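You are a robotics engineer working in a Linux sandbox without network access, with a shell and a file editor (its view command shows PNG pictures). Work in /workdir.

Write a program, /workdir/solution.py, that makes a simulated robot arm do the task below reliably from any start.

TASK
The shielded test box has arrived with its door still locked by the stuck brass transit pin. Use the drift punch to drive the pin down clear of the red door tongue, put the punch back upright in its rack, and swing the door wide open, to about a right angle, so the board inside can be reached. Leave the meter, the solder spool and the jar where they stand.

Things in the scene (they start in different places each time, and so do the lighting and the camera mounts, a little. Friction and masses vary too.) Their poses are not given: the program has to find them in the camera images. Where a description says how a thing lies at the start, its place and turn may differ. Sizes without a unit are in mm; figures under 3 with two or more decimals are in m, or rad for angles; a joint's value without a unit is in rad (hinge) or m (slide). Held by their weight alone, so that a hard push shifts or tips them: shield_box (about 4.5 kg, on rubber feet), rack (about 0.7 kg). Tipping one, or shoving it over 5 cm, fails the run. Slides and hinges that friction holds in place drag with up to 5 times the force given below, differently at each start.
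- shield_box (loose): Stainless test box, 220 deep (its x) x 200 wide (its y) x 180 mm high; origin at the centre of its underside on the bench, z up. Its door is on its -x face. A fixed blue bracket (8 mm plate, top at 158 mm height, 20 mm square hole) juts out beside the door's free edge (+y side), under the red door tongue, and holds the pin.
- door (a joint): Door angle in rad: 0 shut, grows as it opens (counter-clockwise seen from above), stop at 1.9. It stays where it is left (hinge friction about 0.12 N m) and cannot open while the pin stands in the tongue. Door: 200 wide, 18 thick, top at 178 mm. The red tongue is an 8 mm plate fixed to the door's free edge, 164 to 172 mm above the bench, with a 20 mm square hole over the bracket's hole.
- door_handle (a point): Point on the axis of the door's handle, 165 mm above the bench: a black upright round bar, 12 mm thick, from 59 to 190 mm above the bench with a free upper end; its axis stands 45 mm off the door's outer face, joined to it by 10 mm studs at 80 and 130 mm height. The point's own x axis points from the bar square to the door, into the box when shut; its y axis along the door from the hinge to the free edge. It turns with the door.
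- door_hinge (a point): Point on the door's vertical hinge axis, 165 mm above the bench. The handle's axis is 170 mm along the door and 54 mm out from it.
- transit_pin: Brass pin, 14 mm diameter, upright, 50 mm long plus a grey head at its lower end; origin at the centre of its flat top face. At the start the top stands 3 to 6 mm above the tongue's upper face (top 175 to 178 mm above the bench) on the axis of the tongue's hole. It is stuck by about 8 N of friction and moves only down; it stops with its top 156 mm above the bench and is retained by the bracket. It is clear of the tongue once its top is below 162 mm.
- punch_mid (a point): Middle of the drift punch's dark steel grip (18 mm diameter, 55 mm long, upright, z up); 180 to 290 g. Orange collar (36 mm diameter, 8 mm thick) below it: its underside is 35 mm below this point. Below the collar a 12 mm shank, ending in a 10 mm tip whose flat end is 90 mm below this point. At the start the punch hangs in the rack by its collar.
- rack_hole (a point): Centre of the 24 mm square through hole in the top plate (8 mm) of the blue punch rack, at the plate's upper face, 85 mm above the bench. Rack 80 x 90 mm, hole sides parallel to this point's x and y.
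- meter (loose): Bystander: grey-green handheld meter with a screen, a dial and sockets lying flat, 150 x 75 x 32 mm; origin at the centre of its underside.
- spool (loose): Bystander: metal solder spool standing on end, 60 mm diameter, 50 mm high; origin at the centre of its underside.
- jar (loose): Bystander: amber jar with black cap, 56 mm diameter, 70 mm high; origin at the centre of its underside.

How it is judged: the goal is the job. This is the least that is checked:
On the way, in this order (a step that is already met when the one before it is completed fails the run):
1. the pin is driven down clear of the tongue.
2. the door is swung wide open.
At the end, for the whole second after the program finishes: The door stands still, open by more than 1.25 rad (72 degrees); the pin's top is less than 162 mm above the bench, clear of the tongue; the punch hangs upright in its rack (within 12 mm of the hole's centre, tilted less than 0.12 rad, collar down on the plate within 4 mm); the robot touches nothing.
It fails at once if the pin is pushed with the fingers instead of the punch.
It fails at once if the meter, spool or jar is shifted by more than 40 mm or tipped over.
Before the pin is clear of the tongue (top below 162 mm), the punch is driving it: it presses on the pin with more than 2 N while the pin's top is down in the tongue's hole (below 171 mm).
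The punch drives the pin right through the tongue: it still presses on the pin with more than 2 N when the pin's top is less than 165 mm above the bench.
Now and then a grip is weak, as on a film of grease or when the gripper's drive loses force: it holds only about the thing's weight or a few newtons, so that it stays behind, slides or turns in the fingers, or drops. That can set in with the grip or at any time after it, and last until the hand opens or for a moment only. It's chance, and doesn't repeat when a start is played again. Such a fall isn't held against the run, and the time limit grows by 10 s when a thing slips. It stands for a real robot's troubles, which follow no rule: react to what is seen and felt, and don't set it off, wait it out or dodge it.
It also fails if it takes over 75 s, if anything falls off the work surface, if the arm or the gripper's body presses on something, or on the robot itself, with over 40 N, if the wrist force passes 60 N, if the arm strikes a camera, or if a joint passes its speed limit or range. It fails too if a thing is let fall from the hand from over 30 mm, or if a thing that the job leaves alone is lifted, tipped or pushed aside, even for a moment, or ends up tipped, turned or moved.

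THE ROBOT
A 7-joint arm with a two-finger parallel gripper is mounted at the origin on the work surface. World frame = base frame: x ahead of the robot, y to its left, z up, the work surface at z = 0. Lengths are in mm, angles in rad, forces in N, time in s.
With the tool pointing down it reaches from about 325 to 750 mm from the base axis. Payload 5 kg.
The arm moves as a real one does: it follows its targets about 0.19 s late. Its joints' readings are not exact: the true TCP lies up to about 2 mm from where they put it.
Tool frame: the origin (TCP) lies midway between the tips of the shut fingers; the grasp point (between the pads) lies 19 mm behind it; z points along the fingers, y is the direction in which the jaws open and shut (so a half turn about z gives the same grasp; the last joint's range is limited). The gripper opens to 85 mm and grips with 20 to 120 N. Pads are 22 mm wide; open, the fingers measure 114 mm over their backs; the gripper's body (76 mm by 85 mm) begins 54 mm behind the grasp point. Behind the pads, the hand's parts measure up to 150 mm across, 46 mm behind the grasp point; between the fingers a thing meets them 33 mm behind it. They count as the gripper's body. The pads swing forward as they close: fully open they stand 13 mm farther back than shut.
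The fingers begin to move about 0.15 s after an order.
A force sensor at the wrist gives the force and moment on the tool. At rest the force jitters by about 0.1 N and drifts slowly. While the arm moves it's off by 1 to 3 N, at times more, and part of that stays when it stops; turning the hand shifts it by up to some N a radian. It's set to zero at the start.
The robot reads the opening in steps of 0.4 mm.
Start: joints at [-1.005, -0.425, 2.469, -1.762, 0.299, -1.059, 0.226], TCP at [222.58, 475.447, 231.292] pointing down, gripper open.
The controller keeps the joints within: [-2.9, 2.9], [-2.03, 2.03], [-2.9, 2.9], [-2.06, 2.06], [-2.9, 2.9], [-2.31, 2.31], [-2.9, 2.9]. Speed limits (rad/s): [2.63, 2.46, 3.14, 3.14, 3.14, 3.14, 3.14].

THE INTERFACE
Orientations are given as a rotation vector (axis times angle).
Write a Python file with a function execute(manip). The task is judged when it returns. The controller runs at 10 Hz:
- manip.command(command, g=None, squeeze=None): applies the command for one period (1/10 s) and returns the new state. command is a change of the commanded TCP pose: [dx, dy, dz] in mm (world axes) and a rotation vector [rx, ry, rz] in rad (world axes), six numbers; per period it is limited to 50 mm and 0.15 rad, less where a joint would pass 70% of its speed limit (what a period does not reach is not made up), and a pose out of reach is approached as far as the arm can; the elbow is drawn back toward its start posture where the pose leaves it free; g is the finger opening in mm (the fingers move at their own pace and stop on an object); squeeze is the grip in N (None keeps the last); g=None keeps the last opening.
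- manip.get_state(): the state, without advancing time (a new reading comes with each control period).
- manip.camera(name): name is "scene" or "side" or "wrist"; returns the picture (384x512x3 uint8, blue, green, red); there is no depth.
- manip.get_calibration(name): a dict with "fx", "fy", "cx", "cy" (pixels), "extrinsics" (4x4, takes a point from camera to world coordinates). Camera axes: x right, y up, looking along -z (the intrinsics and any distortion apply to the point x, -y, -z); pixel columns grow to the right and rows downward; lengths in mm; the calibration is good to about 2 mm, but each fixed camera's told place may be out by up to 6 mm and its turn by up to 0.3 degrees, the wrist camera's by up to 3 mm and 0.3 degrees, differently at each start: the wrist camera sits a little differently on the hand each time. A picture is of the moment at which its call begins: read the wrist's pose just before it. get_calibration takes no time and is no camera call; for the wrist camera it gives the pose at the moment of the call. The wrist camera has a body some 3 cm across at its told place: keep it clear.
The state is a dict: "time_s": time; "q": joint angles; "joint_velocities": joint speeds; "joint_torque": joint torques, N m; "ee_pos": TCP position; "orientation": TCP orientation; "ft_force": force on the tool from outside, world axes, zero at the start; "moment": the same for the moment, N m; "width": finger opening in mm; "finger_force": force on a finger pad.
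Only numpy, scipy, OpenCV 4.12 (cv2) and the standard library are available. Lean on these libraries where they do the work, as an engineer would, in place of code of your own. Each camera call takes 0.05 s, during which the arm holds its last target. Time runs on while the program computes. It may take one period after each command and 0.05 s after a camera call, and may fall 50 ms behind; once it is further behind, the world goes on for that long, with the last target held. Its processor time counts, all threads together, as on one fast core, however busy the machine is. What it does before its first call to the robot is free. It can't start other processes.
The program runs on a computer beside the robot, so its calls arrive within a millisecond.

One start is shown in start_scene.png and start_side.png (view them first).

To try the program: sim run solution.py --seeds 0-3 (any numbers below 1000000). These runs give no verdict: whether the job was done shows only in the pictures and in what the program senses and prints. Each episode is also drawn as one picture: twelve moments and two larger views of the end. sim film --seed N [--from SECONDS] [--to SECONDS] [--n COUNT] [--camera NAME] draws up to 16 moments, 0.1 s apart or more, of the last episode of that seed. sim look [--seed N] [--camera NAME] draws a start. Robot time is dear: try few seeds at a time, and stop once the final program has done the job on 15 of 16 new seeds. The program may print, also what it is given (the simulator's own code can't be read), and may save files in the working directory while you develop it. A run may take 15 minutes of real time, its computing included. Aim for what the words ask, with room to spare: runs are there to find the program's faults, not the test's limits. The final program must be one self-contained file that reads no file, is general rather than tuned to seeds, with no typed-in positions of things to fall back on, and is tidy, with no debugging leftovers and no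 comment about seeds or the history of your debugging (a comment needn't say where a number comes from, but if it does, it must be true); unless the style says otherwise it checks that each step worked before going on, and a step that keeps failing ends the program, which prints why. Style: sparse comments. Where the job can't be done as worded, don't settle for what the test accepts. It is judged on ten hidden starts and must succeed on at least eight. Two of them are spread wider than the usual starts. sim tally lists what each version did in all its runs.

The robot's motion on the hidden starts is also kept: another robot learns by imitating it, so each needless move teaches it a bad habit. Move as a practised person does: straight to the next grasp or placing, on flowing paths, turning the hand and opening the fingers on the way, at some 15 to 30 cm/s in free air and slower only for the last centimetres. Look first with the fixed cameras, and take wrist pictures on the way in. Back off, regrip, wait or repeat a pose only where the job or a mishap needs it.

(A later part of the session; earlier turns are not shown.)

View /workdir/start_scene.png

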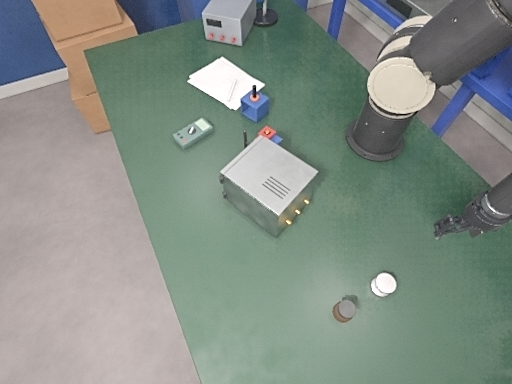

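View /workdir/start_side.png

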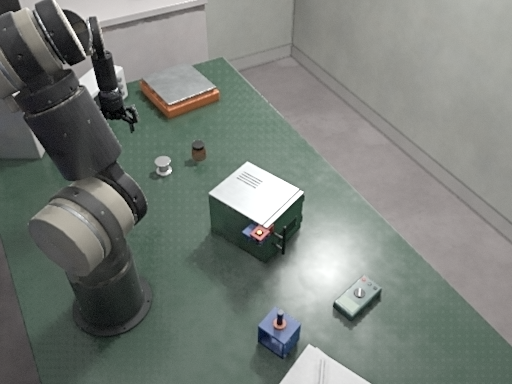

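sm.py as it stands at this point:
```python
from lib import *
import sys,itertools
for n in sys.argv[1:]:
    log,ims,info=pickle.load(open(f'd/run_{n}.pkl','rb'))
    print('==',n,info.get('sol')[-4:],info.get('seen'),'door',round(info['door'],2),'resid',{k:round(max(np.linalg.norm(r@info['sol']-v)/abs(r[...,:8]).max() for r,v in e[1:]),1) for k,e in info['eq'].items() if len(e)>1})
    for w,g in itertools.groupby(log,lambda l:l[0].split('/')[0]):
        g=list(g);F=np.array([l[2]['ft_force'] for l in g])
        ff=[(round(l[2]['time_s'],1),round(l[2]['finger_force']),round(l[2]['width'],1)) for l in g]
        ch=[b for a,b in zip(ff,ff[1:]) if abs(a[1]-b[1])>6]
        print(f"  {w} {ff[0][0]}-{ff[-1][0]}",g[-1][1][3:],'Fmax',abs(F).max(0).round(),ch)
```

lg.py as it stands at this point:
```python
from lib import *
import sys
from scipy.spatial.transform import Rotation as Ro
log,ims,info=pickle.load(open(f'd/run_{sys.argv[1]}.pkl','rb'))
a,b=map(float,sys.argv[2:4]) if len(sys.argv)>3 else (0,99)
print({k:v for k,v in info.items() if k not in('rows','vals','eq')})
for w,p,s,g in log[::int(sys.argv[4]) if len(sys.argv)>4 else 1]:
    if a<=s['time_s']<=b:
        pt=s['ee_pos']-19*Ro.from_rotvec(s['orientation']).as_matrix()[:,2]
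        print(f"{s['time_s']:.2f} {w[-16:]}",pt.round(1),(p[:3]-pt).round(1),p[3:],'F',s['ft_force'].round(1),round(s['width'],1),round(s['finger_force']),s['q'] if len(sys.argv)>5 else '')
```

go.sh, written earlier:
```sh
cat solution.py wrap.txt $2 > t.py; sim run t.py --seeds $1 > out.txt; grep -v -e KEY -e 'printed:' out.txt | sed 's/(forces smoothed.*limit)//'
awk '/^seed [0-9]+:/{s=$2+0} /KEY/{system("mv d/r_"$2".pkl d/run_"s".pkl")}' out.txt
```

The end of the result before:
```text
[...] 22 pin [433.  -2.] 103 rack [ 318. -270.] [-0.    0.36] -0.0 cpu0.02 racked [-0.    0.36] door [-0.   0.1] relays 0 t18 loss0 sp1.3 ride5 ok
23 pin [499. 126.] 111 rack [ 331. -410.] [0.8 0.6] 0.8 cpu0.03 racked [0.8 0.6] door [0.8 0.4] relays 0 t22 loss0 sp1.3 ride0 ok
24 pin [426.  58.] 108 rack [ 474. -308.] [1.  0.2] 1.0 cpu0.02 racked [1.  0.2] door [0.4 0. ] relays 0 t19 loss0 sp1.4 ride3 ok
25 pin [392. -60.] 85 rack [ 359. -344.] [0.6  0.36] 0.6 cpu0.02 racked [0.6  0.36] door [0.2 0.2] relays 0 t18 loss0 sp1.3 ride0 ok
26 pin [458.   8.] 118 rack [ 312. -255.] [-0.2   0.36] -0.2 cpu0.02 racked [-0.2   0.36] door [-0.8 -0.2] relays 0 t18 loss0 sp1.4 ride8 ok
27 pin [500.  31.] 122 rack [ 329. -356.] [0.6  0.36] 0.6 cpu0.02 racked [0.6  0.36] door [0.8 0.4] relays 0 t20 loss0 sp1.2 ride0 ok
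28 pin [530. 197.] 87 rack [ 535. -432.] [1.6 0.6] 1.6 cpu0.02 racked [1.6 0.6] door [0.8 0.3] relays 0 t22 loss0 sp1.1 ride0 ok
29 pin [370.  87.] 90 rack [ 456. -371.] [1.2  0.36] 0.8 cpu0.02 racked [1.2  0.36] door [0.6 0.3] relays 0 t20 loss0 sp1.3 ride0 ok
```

```bash
cd /workdir && sh go.sh 40-43; python sm.py 40 41 42 43
```

```text
seed 40: ran (22.5 s, 0.1 s of it while the program computed)
  peaks : {'wrist_N': 18.74, 'joint_speed': 0.36}
seed 41: ran (22.27 s, 0.12 s of it while the program computed)
  peaks : {'wrist_N': 23.87, 'joint_speed': 0.42}
seed 42: ran (24.22 s, 0.12 s of it while the program computed)
  peaks : {'wrist_N': 19.94, 'joint_speed': 0.41}
seed 43: ran (24.76 s, 0.11 s of it while the program computed)
  peaks : {'wrist_N': 18.32, 'joint_speed': 0.43}
seed 40 drawn, picture: /workdir/pics/film_62_40.png
seed 41 drawn, picture: /workdir/pics/film_62_41.png
seed 42 drawn, picture: /workdir/pics/film_62_42.png
seed 43 drawn, picture: /workdir/pics/film_62_43.png
4 run
== 40 [ 0.81  2.37 -0.42  0.25] {'camera': 0, 'pin': 5, 'rack': 2, 'punch': 0, 'gripped': 2} door 1.56 resid {'pin': np.float64(4.0), 'rack': np.float64(1.2), 'gripped': np.float64(0.1)}
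  take_punch 0.3-5.1 [1.4 0.2] Fmax [3. 2. 2.] [(5.0, 26, 17.4)]
  carry_to_pin 5.2-7.8 [1.  0.2] Fmax [2. 2. 4.] []
  drive_pin 8.0-10.0 [1.  0.2] Fmax [1. 0. 6.] []
  rack_punch 10.2-13.9 [1.4 0.2] Fmax [1. 2. 5.] [(13.8, 0, 23.1)]
  take_handle 14.1-16.9 [0.4 0.1] Fmax [2. 2. 2.] []
  swing_door 16.9-20.9 [1.97 0.1 ] Fmax [ 9.  9. 19.] [(17.2, 27, 11.0), (20.1, 0, 17.1)]
== 41 [-0.19  0.77  0.06 -0.03] {'camera': 0, 'pin': 4, 'rack': 3, 'punch': 0, 'gripped': 2} door 1.58 resid {'pin': np.float64(0.8), 'rack': np.float64(0.7), 'gripped': np.float64(0.0)}
  take_punch 0.3-4.9 [-0.    0.28] Fmax [2. 3. 3.] [(4.8, 25, 17.4)]
  carry_to_pin 5.0-7.6 [-0.    0.28] Fmax [1. 2. 4.] []
  drive_pin 7.8-9.8 [-0.    0.28] Fmax [1. 1. 6.] []
  rack_punch 9.9-13.6 [-0.    0.28] Fmax [2. 1. 5.] [(13.5, 0, 23.1)]
  take_handle 13.7-16.6 [-1.  -0.4] Fmax [2. 2. 2.] []
  swing_door 16.7-20.7 [ 0.57 -0.4 ] Fmax [ 5.  6. 23.] [(17.0, 27, 11.0), (19.9, 0, 17.1)]
== 42 [ 0.03  1.68 -0.03  0.02] {'camera': 0, 'pin': 4, 'rack': 2, 'punch': 0, 'gripped': 2} door 1.58 resid {'pin': np.float64(0.6), 'rack': np.float64(0.1), 'gripped': np.float64(0.0)}
  take_punch 0.3-5.1 [1.6  0.28] Fmax [3. 2. 2.] [(5.0, 26, 17.4)]
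  carry_to_pin 5.3-7.9 [1.6  0.28] Fmax [2. 2. 4.] []
  drive_pin 8.0-10.0 [1.6  0.28] Fmax [1. 2. 6.] []
  rack_punch 10.2-13.6 [1.6  0.28] Fmax [2. 1. 5.] [(13.5, 0, 23.1)]
  take_handle 13.7-18.6 [-1.4 -0.4] Fmax [2. 1. 2.] []
  swing_door 18.7-22.7 [ 0.17 -0.4 ] Fmax [12. 11. 20.] [(18.9, 7, 13.2), (19.0, 27, 11.0), (21.9, 0, 17.1)]
== 43 [-0.71  0.46  0.17  0.21] {'camera': 0, 'pin': 5, 'rack': 3, 'punch': 0, 'gripped': 2} door 1.59 resid {'pin': np.float64(4.9), 'rack': np.float64(1.7), 'gripped': np.float64(0.0)}
  take_punch 0.3-5.3 [1.6  0.28] Fmax [2. 2. 2.] [(5.2, 25, 17.4)]
  carry_to_pin 5.4-8.2 [1.6  0.28] Fmax [2. 1. 3.] []
  drive_pin 8.4-10.4 [1.6  0.28] Fmax [2. 1. 7.] []
  rack_punch 10.5-14.2 [1.6  0.28] Fmax [2. 1. 6.] [(14.1, 0, 23.1)]
  take_handle 14.3-19.1 [-1.4 -0.4] Fmax [2. 2. 2.] []
  swing_door 19.2-23.2 [ 0.17 -0.4 ] Fmax [15. 11. 18.] [(19.4, 8, 13.2), (19.5, 27, 11.0), (22.4, 0, 17.1)]
```

View /workdir/pics/film_62_42.png

```bash
cd /workdir && python lg.py 42 13.5 23 2 q; python lg.py 41 16.5 21 1
```

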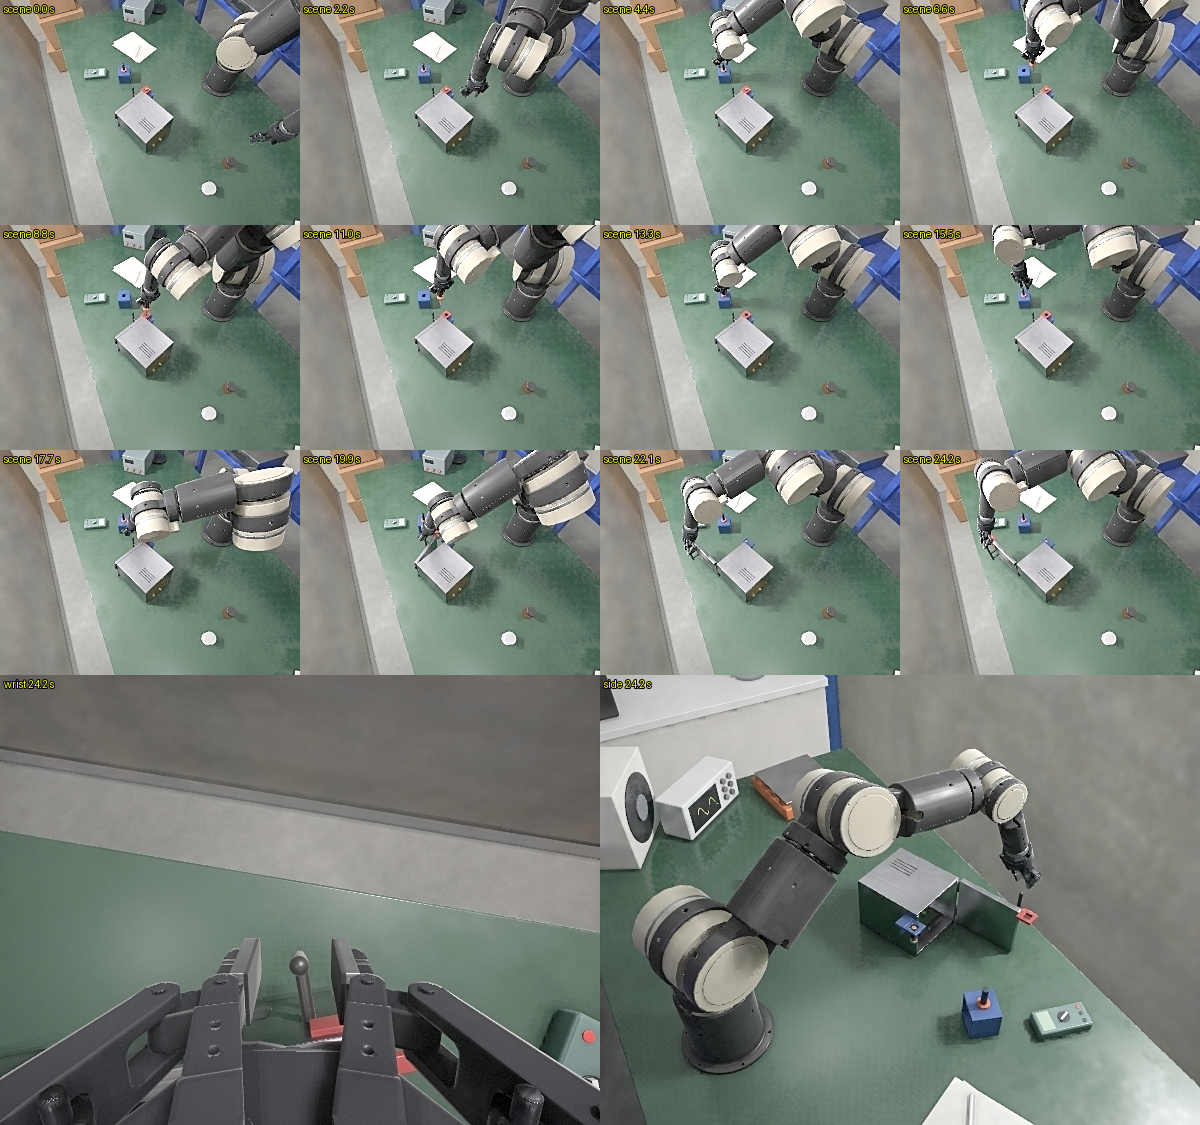

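```text
{'box_yaw': np.float64(1.916975146928169), 'door': np.float64(1.575), 'sol': array([ 543.68,  -45.24,  591.16, -310.3 ,  592.  , -312.  ,  590.22, -309.54,    0.03,    1.68,   -0.03,    0.02]), 'seen': {'camera': 0, 'pin': 4, 'rack': 2, 'punch': 0, 'gripped': 2}}
13.72 take_handle [ 591.6 -310.5  124.6] [-0.3 -0.4  0.9] [1.6  0.28] F [ 0.1  0.  -0.1] 34.2 0 [-2.74 -0.9   2.6  -1.53  0.2  -0.8  -1.7 ]
13.93 take_handle [ 589.2 -311.2  127.5] [ 2.1  0.3 27.8] [1.6  0.28] F [-0.3 -0.7 -0.8] 34.2 0 [-2.74 -0.89  2.59 -1.53  0.2  -0.82 -1.7 ]
14.12 take_handle [ 590.1 -311.3  159.2] [ 1.3  0.4 45.6] [1.6  0.28] F [ 0.4 -1.2 -2.3] 34.2 0 [-2.73 -0.85  2.57 -1.51  0.18 -0.88 -1.71]
14.32 take_handle [ 592.6 -309.8  208.1] [-0.8  3.2 25.6] [1.54 0.27] F [0.1 0.9 0.6] 34.2 0 [-2.71 -0.78  2.54 -1.46  0.17 -0.98 -1.71]
14.53 take_handle [ 593.7 -304.4  235.9] [-0.7 10.5 -0.9] [1.38 0.25] F [-0.2 -0.3  0.1] 34.2 0 [-2.71 -0.77  2.51 -1.4   0.18 -1.08 -1.66]
14.72 take_handle [ 594.4 -291.5  237.7] [-0.1 11.9 -2.7] [1.2  0.22] F [ 0.   1.  -0.1] 34.2 0 [-2.71 -0.81  2.49 -1.32  0.24 -1.17 -1.53]
14.93 take_handle [ 595.  -277.8  236. ] [ 0.7 12.7 -1. ] [1.01 0.18] F [-0.4  0.6 -0.2] 34.2 0 [-2.72 -0.85  2.46 -1.25  0.3  -1.24 -1.38]
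15.12 take_handle [ 596.3 -263.7  236.3] [ 0.9 13.1 -1.3] [0.83 0.15] F [ 0.4  1.1 -1.3] 34.2 0 [-2.73 -0.88  2.44 -1.2   0.37 -1.3  -1.22]
15.32 take_handle [ 597.4 -249.7  236.2] [ 1.1 13.5 -1.2] [0.64 0.11] F [ 0.5 -0.1 -0.9] 34.2 0 [-2.73 -0.89  2.42 -1.17  0.43 -1.34 -1.07]
15.53 take_handle [ 598.9 -236.4  236.6] [ 0.9 14.6 -1.6] [0.46 0.08] F [0.4 0.  0.2] 34.2 0 [-2.73 -0.9   2.39 -1.17  0.5  -1.35 -0.91]
15.72 take_handle [ 599.7 -221.8  236.1] [ 1.6 14.4 -1.1] [0.27 0.04] F [ 0.8 -0.3 -0.6] 34.2 0 [-2.71 -0.89  2.35 -1.19  0.56 -1.34 -0.75]
15.93 take_handle [ 601.2 -207.4  236.3] [ 1.5 14.4 -1.3] [ 0.08 -0.  ] F [-0.6 -0.   0.8] 34.2 0 [-2.67 -0.88  2.31 -1.24  0.61 -1.31 -0.59]
16.18 take_handle [ 603.1 -189.4  237. ] [ 1.3 14.5 -2. ] [-0.15 -0.06] F [ 0.5 -0.4  0.7] 34.2 0 [-2.61 -0.85  2.27 -1.32  0.66 -1.25 -0.4 ]
16.38 take_handle [ 604.2 -176.2  236.6] [ 1.6 15.7 -1.6] [-0.33 -0.1 ] F [ 1.3 -1.   0. ] 34.2 0 [-2.54 -0.84  2.22 -1.4   0.69 -1.18 -0.23]
16.62 take_handle [ 606.7 -157.1  237.1] [ 0.8 14.6 -2.1] [-0.56 -0.16] F [ 0.4 -1.3 -0.7] 34.2 0 [-2.43 -0.82  2.15 -1.49  0.72 -1.1  -0.01]
16.88 take_handle [ 608.6 -137.2  237.3] [ 0.7 12.7 -2.3] [-0.8  -0.22] F [-0.3 -0.1 -0.6] 34.2 0 [-2.32 -0.84  2.07 -1.57  0.74 -1.03  0.22]
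17.07 take_handle [ 609.6 -124.2  237.7] [ 1.1 14.2 -2.7] [-0.98 -0.28] F [-0.5 -1.3 -0.5] 34.2 0 [-2.23 -0.89  2.01 -1.61  0.75 -1.01  0.44]
17.32 take_handle [ 611.1 -104.9  236.2] [ 1.2 13.  -1.2] [-1.21 -0.34] F [ 0.3 -0.5 -0.5] 34.2 0 [-2.15 -0.97  1.95 -1.61  0.75 -1.01  0.71]
17.57 take_handle [613.2 -87.1 235.2] [ 0.4  8.2 -0.9] [-1.38 -0.39] F [0.9 0.  0.3] 34.2 0 [-2.1  -1.07  1.91 -1.57  0.73 -1.07  1.01]
17.77 take_handle [614.2 -79.8 233.6] [ -0.5   2.5 -10.6] [-1.4 -0.4] F [-0.3 -0.2  0.7] 34.2 0 [-2.09 -1.11  1.91 -1.53  0.7  -1.11  1.17]
18.02 take_handle [614.8 -76.9 218.6] [ -1.1  -0.5 -24.5] [-1.4 -0.4] F [-0.2 -0.   0.5] 34.2 0 [-2.09 -1.11  1.96 -1.54  0.67 -1.08  1.25]
18.27 take_handle [613.5 -75.8 188.7] [  0.2  -1.5 -15.5] [-1.4 -0.4] F [-0.3  0.6 -1.4] 34.2 0 [-2.09 -1.11  2.03 -1.58  0.65 -1.01  1.28]
18.48 take_handle [613.4 -77.9 174.8] [ 0.3  0.5 -3.8] [-1.4 -0.4] F [ 0.3 -0.7 -0.5] 34.2 0 [-2.1  -1.11  2.07 -1.59  0.63 -0.97  1.31]
18.68 swing_door [613.7 -77.4 171.7] [ 0.1  0.  -0.7] [-1.4 -0.4] F [ 0.4 -0.3  0.2] 34.2 0 [-2.1  -1.09  2.1  -1.6   0.6  -0.95  1.34]
18.88 swing_door [614.  -76.8 172.1] [-0.2 -0.6 -1.1] [-1.4 -0.4] F [-11.8  -7.1   5.3] 13.2 7 [-2.1  -1.07  2.13 -1.61  0.57 -0.94  1.37]
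19.07 swing_door [614.1 -77.4 171.9] [-0.4 -0.  -0.9] [-1.4 -0.4] F [-0.9  0.3 12.2] 11.0 27 [-2.1  -1.05  2.15 -1.61  0.53 -0.93  1.4 ]
19.27 swing_door [614.3 -77.4 172. ] [ 0.8 -1.7 -0.6] [-1.39 -0.4 ] F [-1.2  0.3  9.9] 11.0 27 [-2.11 -1.04  2.17 -1.62  0.5  -0.92  1.42]
19.48 swing_door [616.6 -80.1 172. ] [ 7.1 -9.1 -0.3] [-1.31 -0.4 ] F [-2.6 -0.4  8.9] 11.0 27 [-2.11 -1.01  2.2  -1.63  0.47 -0.9   1.42]
19.68 swing_door [626.2 -90.8 172. ] [ 17.1 -17.1  -0.1] [-1.16 -0.4 ] F [-2.9 -0.3  8.7] 11.0 27 [-2.14 -0.98  2.24 -1.65  0.42 -0.84  1.37]
19.88 swing_door [ 646.  -108.2  172.1] [ 25.3 -18.3   0.1] [-0.97 -0.4 ] F [-3.4 -2.9  1.7] 11.0 26 [-2.19 -0.93  2.3  -1.66  0.36 -0.76  1.25]
20.07 swing_door [ 673.1 -125.4  172.1] [ 29.3 -14.2   0.1] [-0.78 -0.4 ] F [-1.   2.1 -1.9] 11.0 26 [-2.28 -0.88  2.38 -1.64  0.29 -0.68  1.1 ]
20.27 swing_door [ 704.2 -137.7  172.2] [31.4 -8.6 -0. ] [-0.59 -0.4 ] F [ 0.1  3.  -1.8] 11.0 26 [-2.38 -0.85  2.48 -1.59  0.22 -0.63  0.93]
20.48 swing_door [ 737.3 -144.1  172.3] [32.1 -2.7 -0.1] [-0.4 -0.4] F [ 0.5  3.6 -2.6] 11.0 26 [-2.5  -0.84  2.59 -1.51  0.17 -0.62  0.76]
20.68 swing_door [ 771.1 -144.1  172.7] [31.7  3.3 -0.7] [-0.21 -0.4 ] F [ -1.5   1.5 -12.4] 11.0 25 [-2.62 -0.85  2.71 -1.38  0.14 -0.64  0.57]
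20.88 swing_door [ 803.9 -138.2  172.9] [29.7  9.2 -1.3] [-0.03 -0.4 ] F [ -4.    6.3 -14.5] 11.0 25 [-2.73 -0.89  2.81 -1.23  0.13 -0.69  0.36]
21.07 swing_door [ 833.6 -128.6  172.4] [20.9 12.  -1.2] [ 0.11 -0.4 ] F [-7.1 11.   0.8] 11.0 26 [-2.8  -0.95  2.86 -1.05  0.2  -0.77  0.14]
21.27 swing_door [ 854.4 -118.1  170.7] [8.1 7.8 0.7] [ 0.17 -0.4 ] F [-2.2  0.7 18.8] 11.0 28 [-2.83 -1.02  2.86 -0.9   0.26 -0.85 -0.03]
21.48 swing_door [ 862.4 -112.4  170.9] [0.9 2.7 1.1] [ 0.17 -0.4 ] F [-2.1  1.7 18.4] 11.0 28 [-2.84 -1.05  2.86 -0.84  0.29 -0.88 -0.09]
21.68 swing_door [ 863.2 -110.6  172.5] [ 0.1  0.9 -0.1] [ 0.17 -0.4 ] F [-1.3  2.8  0.6] 11.0 26 [-2.84 -1.05  2.85 -0.82  0.31 -0.89 -0.11]
21.88 swing_door [ 863.1 -110.6  172.9] [ 0.1  0.9 -0.4] [ 0.17 -0.4 ] F [ 0.2 -0.5 -0.1] 17.1 0 [-2.84 -1.05  2.84 -0.82  0.32 -0.89 -0.12]
22.07 swing_door [ 863.3 -109.6  172.8] [-0.1  0.   1.2] [ 0.17 -0.4 ] F [ 0.2 -0.3 -0.1] 33.8 0 [-2.84 -1.06  2.84 -0.82  0.32 -0.9  -0.12]
22.27 swing_door [ 862.6 -109.5  176. ] [ 0.7 -0.2 24.3] [ 0.17 -0.4 ] F [ 0.1 -0.3 -1.2] 34.2 0 [-2.84 -1.06  2.83 -0.81  0.33 -0.91 -0.12]
22.48 swing_door [ 863.1 -109.1  203.3] [ 0.1 -0.5 29.7] [ 0.17 -0.4 ] F [ 0.2 -0.1  1.1] 34.2 0 [-2.84 -1.04  2.82 -0.77  0.33 -0.97 -0.12]
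22.68 swing_door [ 864.7 -108.1  234.3] [-1.5 -1.5  3.2] [ 0.17 -0.4 ] F [-0.1 -0.4  1.2] 34.2 0 [-2.84 -1.02  2.8  -0.73  0.34 -1.02 -0.11]
{'box_yaw': np.float64(1.9692147573815808), 'door': np.float64(1.585), 'sol': array([ 528.06,   -2.79,  341.23, -274.07,  340.  , -276.  ,  339.97, -272.98,   -0.19,    0.77,    0.06,   -0.03]), 'seen': {'camera': 0, 'pin': 4, 'rack': 3, 'punch': 0, 'gripped': 2}}
16.52 take_handle [599.4 -31.8 174.2] [ 0.3  0.6 -3.2] [-1.  -0.4] F [ 0.2 -0.1 -0.3] 34.2 0 
16.62 take_handle [599.4 -31.1 171.8] [ 0.3 -0.1 -0.8] [-1.  -0.4] F [-0.2 -0.1 -0.1] 34.2 0 
16.73 swing_door [599.8 -30.9 171.8] [-0.1 -0.3 -0.8] [-1.  -0.4] F [0.  0.1 0.3] 34.2 0 
16.82 swing_door [600.  -30.5 171.9] [-0.3 -0.7 -0.9] [-1.  -0.4] F [-0.2 -0.5  0.3] 28.1 0 
16.93 swing_door [599.9 -30.5 171.7] [-0.2 -0.8 -0.7] [-1.  -0.4] F [-0.7 -0.7  1.2] 13.2 1 
17.02 swing_door [599.8 -30.9 171.7] [-0.1 -0.3 -0.7] [-1.  -0.4] F [-2.3 -0.   7.8] 11.0 27 
17.12 swing_door [600.  -31.  171.6] [-0.2 -0.2 -0.6] [-1.  -0.4] F [-2.3  0.1  9.6] 11.0 27 
17.23 swing_door [600.  -31.1 171.6] [-0.1 -0.4 -0.5] [-1.  -0.4] F [-2.2 -0.1  9.2] 11.0 27 
17.32 swing_door [600.  -31.1 171.7] [ 1.  -1.8 -0.4] [-0.99 -0.4 ] F [-2.7 -0.1  7.9] 11.0 27 
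17.43 swing_door [600.6 -31.7 171.7] [ 3.7 -4.8 -0.3] [-0.96 -0.4 ] F [-2.8 -0.6  8. ] 11.0 26 
17.52 swing_door [602.4 -33.7 171.6] [ 7.7 -9.  -0.1] [-0.91 -0.4 ] F [-4.5 -0.8  8.6] 11.0 27 
17.62 swing_door [606.3 -37.6 171.6] [ 12.7 -13.3   0. ] [-0.85 -0.4 ] F [-5.5 -1.3 10.5] 11.0 27 
17.73 swing_door [612.6 -43.7 171.6] [ 18.1 -16.6   0.2] [-0.76 -0.4 ] F [-4.9 -1.4 12.3] 11.0 27 
17.82 swing_door [621.7 -51.5 171.6] [ 23.  -18.    0.4] [-0.67 -0.4 ] F [-4.5 -1.6 10.6] 11.0 27 
17.93 swing_door [633.2 -60.1 171.6] [ 26.4 -17.4   0.6] [-0.57 -0.4 ] F [-2.6  0.3  9.6] 11.0 27 
18.02 swing_door [646.6 -68.3 171.7] [ 28.6 -15.6   0.6] [-0.48 -0.4 ] F [-1.2  0.2  4.9] 11.0 26 
18.12 swing_door [661.3 -75.5 171.8] [ 30.1 -13.3   0.6] [-0.38 -0.4 ] F [-1.   1.8 -1.6] 11.0 26 
18.23 swing_door [676.8 -81.5 171.9] [ 31.3 -10.6   0.4] [-0.29 -0.4 ] F [-1.   2.3 -4.2] 11.0 25 
18.32 swing_door [693.1 -86.1 172.1] [31.8 -7.8  0.2] [-0.19 -0.4 ] F [ -2.4   2.1 -10. ] 11.0 25 
18.43 swing_door [709.8 -89.2 172.1] [32.1 -4.8 -0. ] [-0.1 -0.4] F [-1.3  3.1 -8.8] 11.0 25 
18.52 swing_door [726.4 -90.6 172.4] [32.3 -1.9 -0.4] [-0.  -0.4] F [ -1.2   5.1 -15.1] 11.0 25 
18.62 swing_door [743.1 -90.6 172.5] [32.3  1.2 -0.7] [ 0.09 -0.4 ] F [ -2.5   5.4 -17.3] 11.0 25 
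18.73 swing_door [759.6 -89.7 172.8] [32.1  5.1 -1.3] [ 0.19 -0.4 ] F [ -1.3   5.8 -19.5] 11.0 24 
18.82 swing_door [775.9 -88.3 173.1] [31.6  9.8 -1.8] [ 0.28 -0.4 ] F [ -2.1   5.2 -18.4] 11.0 24 
18.93 swing_door [792.1 -84.8 172.6] [29.7 13.7 -1.7] [ 0.37 -0.4 ] F [ -3.7   5.5 -17.1] 11.0 25 
19.02 swing_door [808.7 -78.5 172.2] [24.9 14.6 -1.5] [ 0.45 -0.4 ] F [-3.4  4.3  0.8] 11.0 26 
19.12 swing_door [823.2 -71.3 171.7] [18.9 13.6 -0.9] [ 0.51 -0.4 ] F [-4.7  3.9 11.2] 11.0 27 
19.23 swing_door [834.8 -64.8 170.8] [12.5 11.4  0.1] [ 0.55 -0.4 ] F [-1.4 -2.1 18.9] 11.0 28 
19.32 swing_door [842.9 -60.  169.9] [7.  8.6 1.2] [ 0.57 -0.4 ] F [ 1.8 -4.6 21.9] 11.0 29 
19.43 swing_door [847.8 -56.7 169.5] [2.9 5.9 2. ] [ 0.57 -0.4 ] F [ 1.7 -5.6 23.4] 11.0 30 
19.52 swing_door [850.3 -54.3 169.8] [0.5 3.5 2. ] [ 0.57 -0.4 ] F [ 1.5 -4.5 21.5] 11.0 29 
19.62 swing_door [851.  -52.4 171. ] [-0.2  1.5  1.1] [ 0.57 -0.4 ] F [-1.5 -0.8 16.2] 11.0 28 
19.73 swing_door [851.  -51.5 172.2] [-0.1  0.6  0.3] [ 0.57 -0.4 ] F [ 0.6 -2.1  1.5] 11.0 26 
19.82 swing_door [850.8 -51.5 172.5] [ 0.   0.6 -0.1] [ 0.57 -0.4 ] F [ 3.9 -2.9 -6.1] 11.0 25 
19.93 swing_door [850.7 -51.5 172.6] [ 0.2  0.5 -0.1] [ 0.57 -0.4 ] F [-0.2 -0.5  0.1] 17.1 0 
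20.02 swing_door [850.8 -51.5 172.7] [ 0.   0.6 -0.3] [ 0.57 -0.4 ] F [-0.1 -0.3 -0.1] 32.0 0 
20.12 swing_door [850.8 -51.4 172.8] [0.  0.5 1.2] [ 0.57 -0.4 ] F [-0.1 -0.5 -0.3] 33.8 0 
20.23 swing_door [850.7 -51.  173.2] [0.1 0.1 9.7] [ 0.57 -0.4 ] F [ 0.1 -0.4 -0.5] 34.2 0 
20.32 swing_door [850.2 -50.7 176. ] [ 0.7 -0.2 24.3] [ 0.57 -0.4 ] F [-0.5 -0.1 -0.3] 34.2 0 
20.43 swing_door [850.  -50.4 185.9] [ 0.9 -0.5 33.8] [ 0.57 -0.4 ] F [ 0.7 -0.4 -0.9] 34.2 0 
20.52 swing_door [850.8 -49.7 203.5] [ 0.1 -1.2 29.4] [ 0.57 -0.4 ] F [ 0.1 -1.4 -0.4] 34.2 0 
20.62 swing_door [851.8 -48.8 222.1] [-0.9 -2.1 15.1] [ 0.57 -0.4 ] F [-1.2  0.5  0.9] 34.2 0 
20.73 swing_door [852.2 -48.8 234.2] [-1.3 -2.1  3.3] [ 0.57 -0.4 ] F [-0.6 -0.4  1. ] 34.2 0
```

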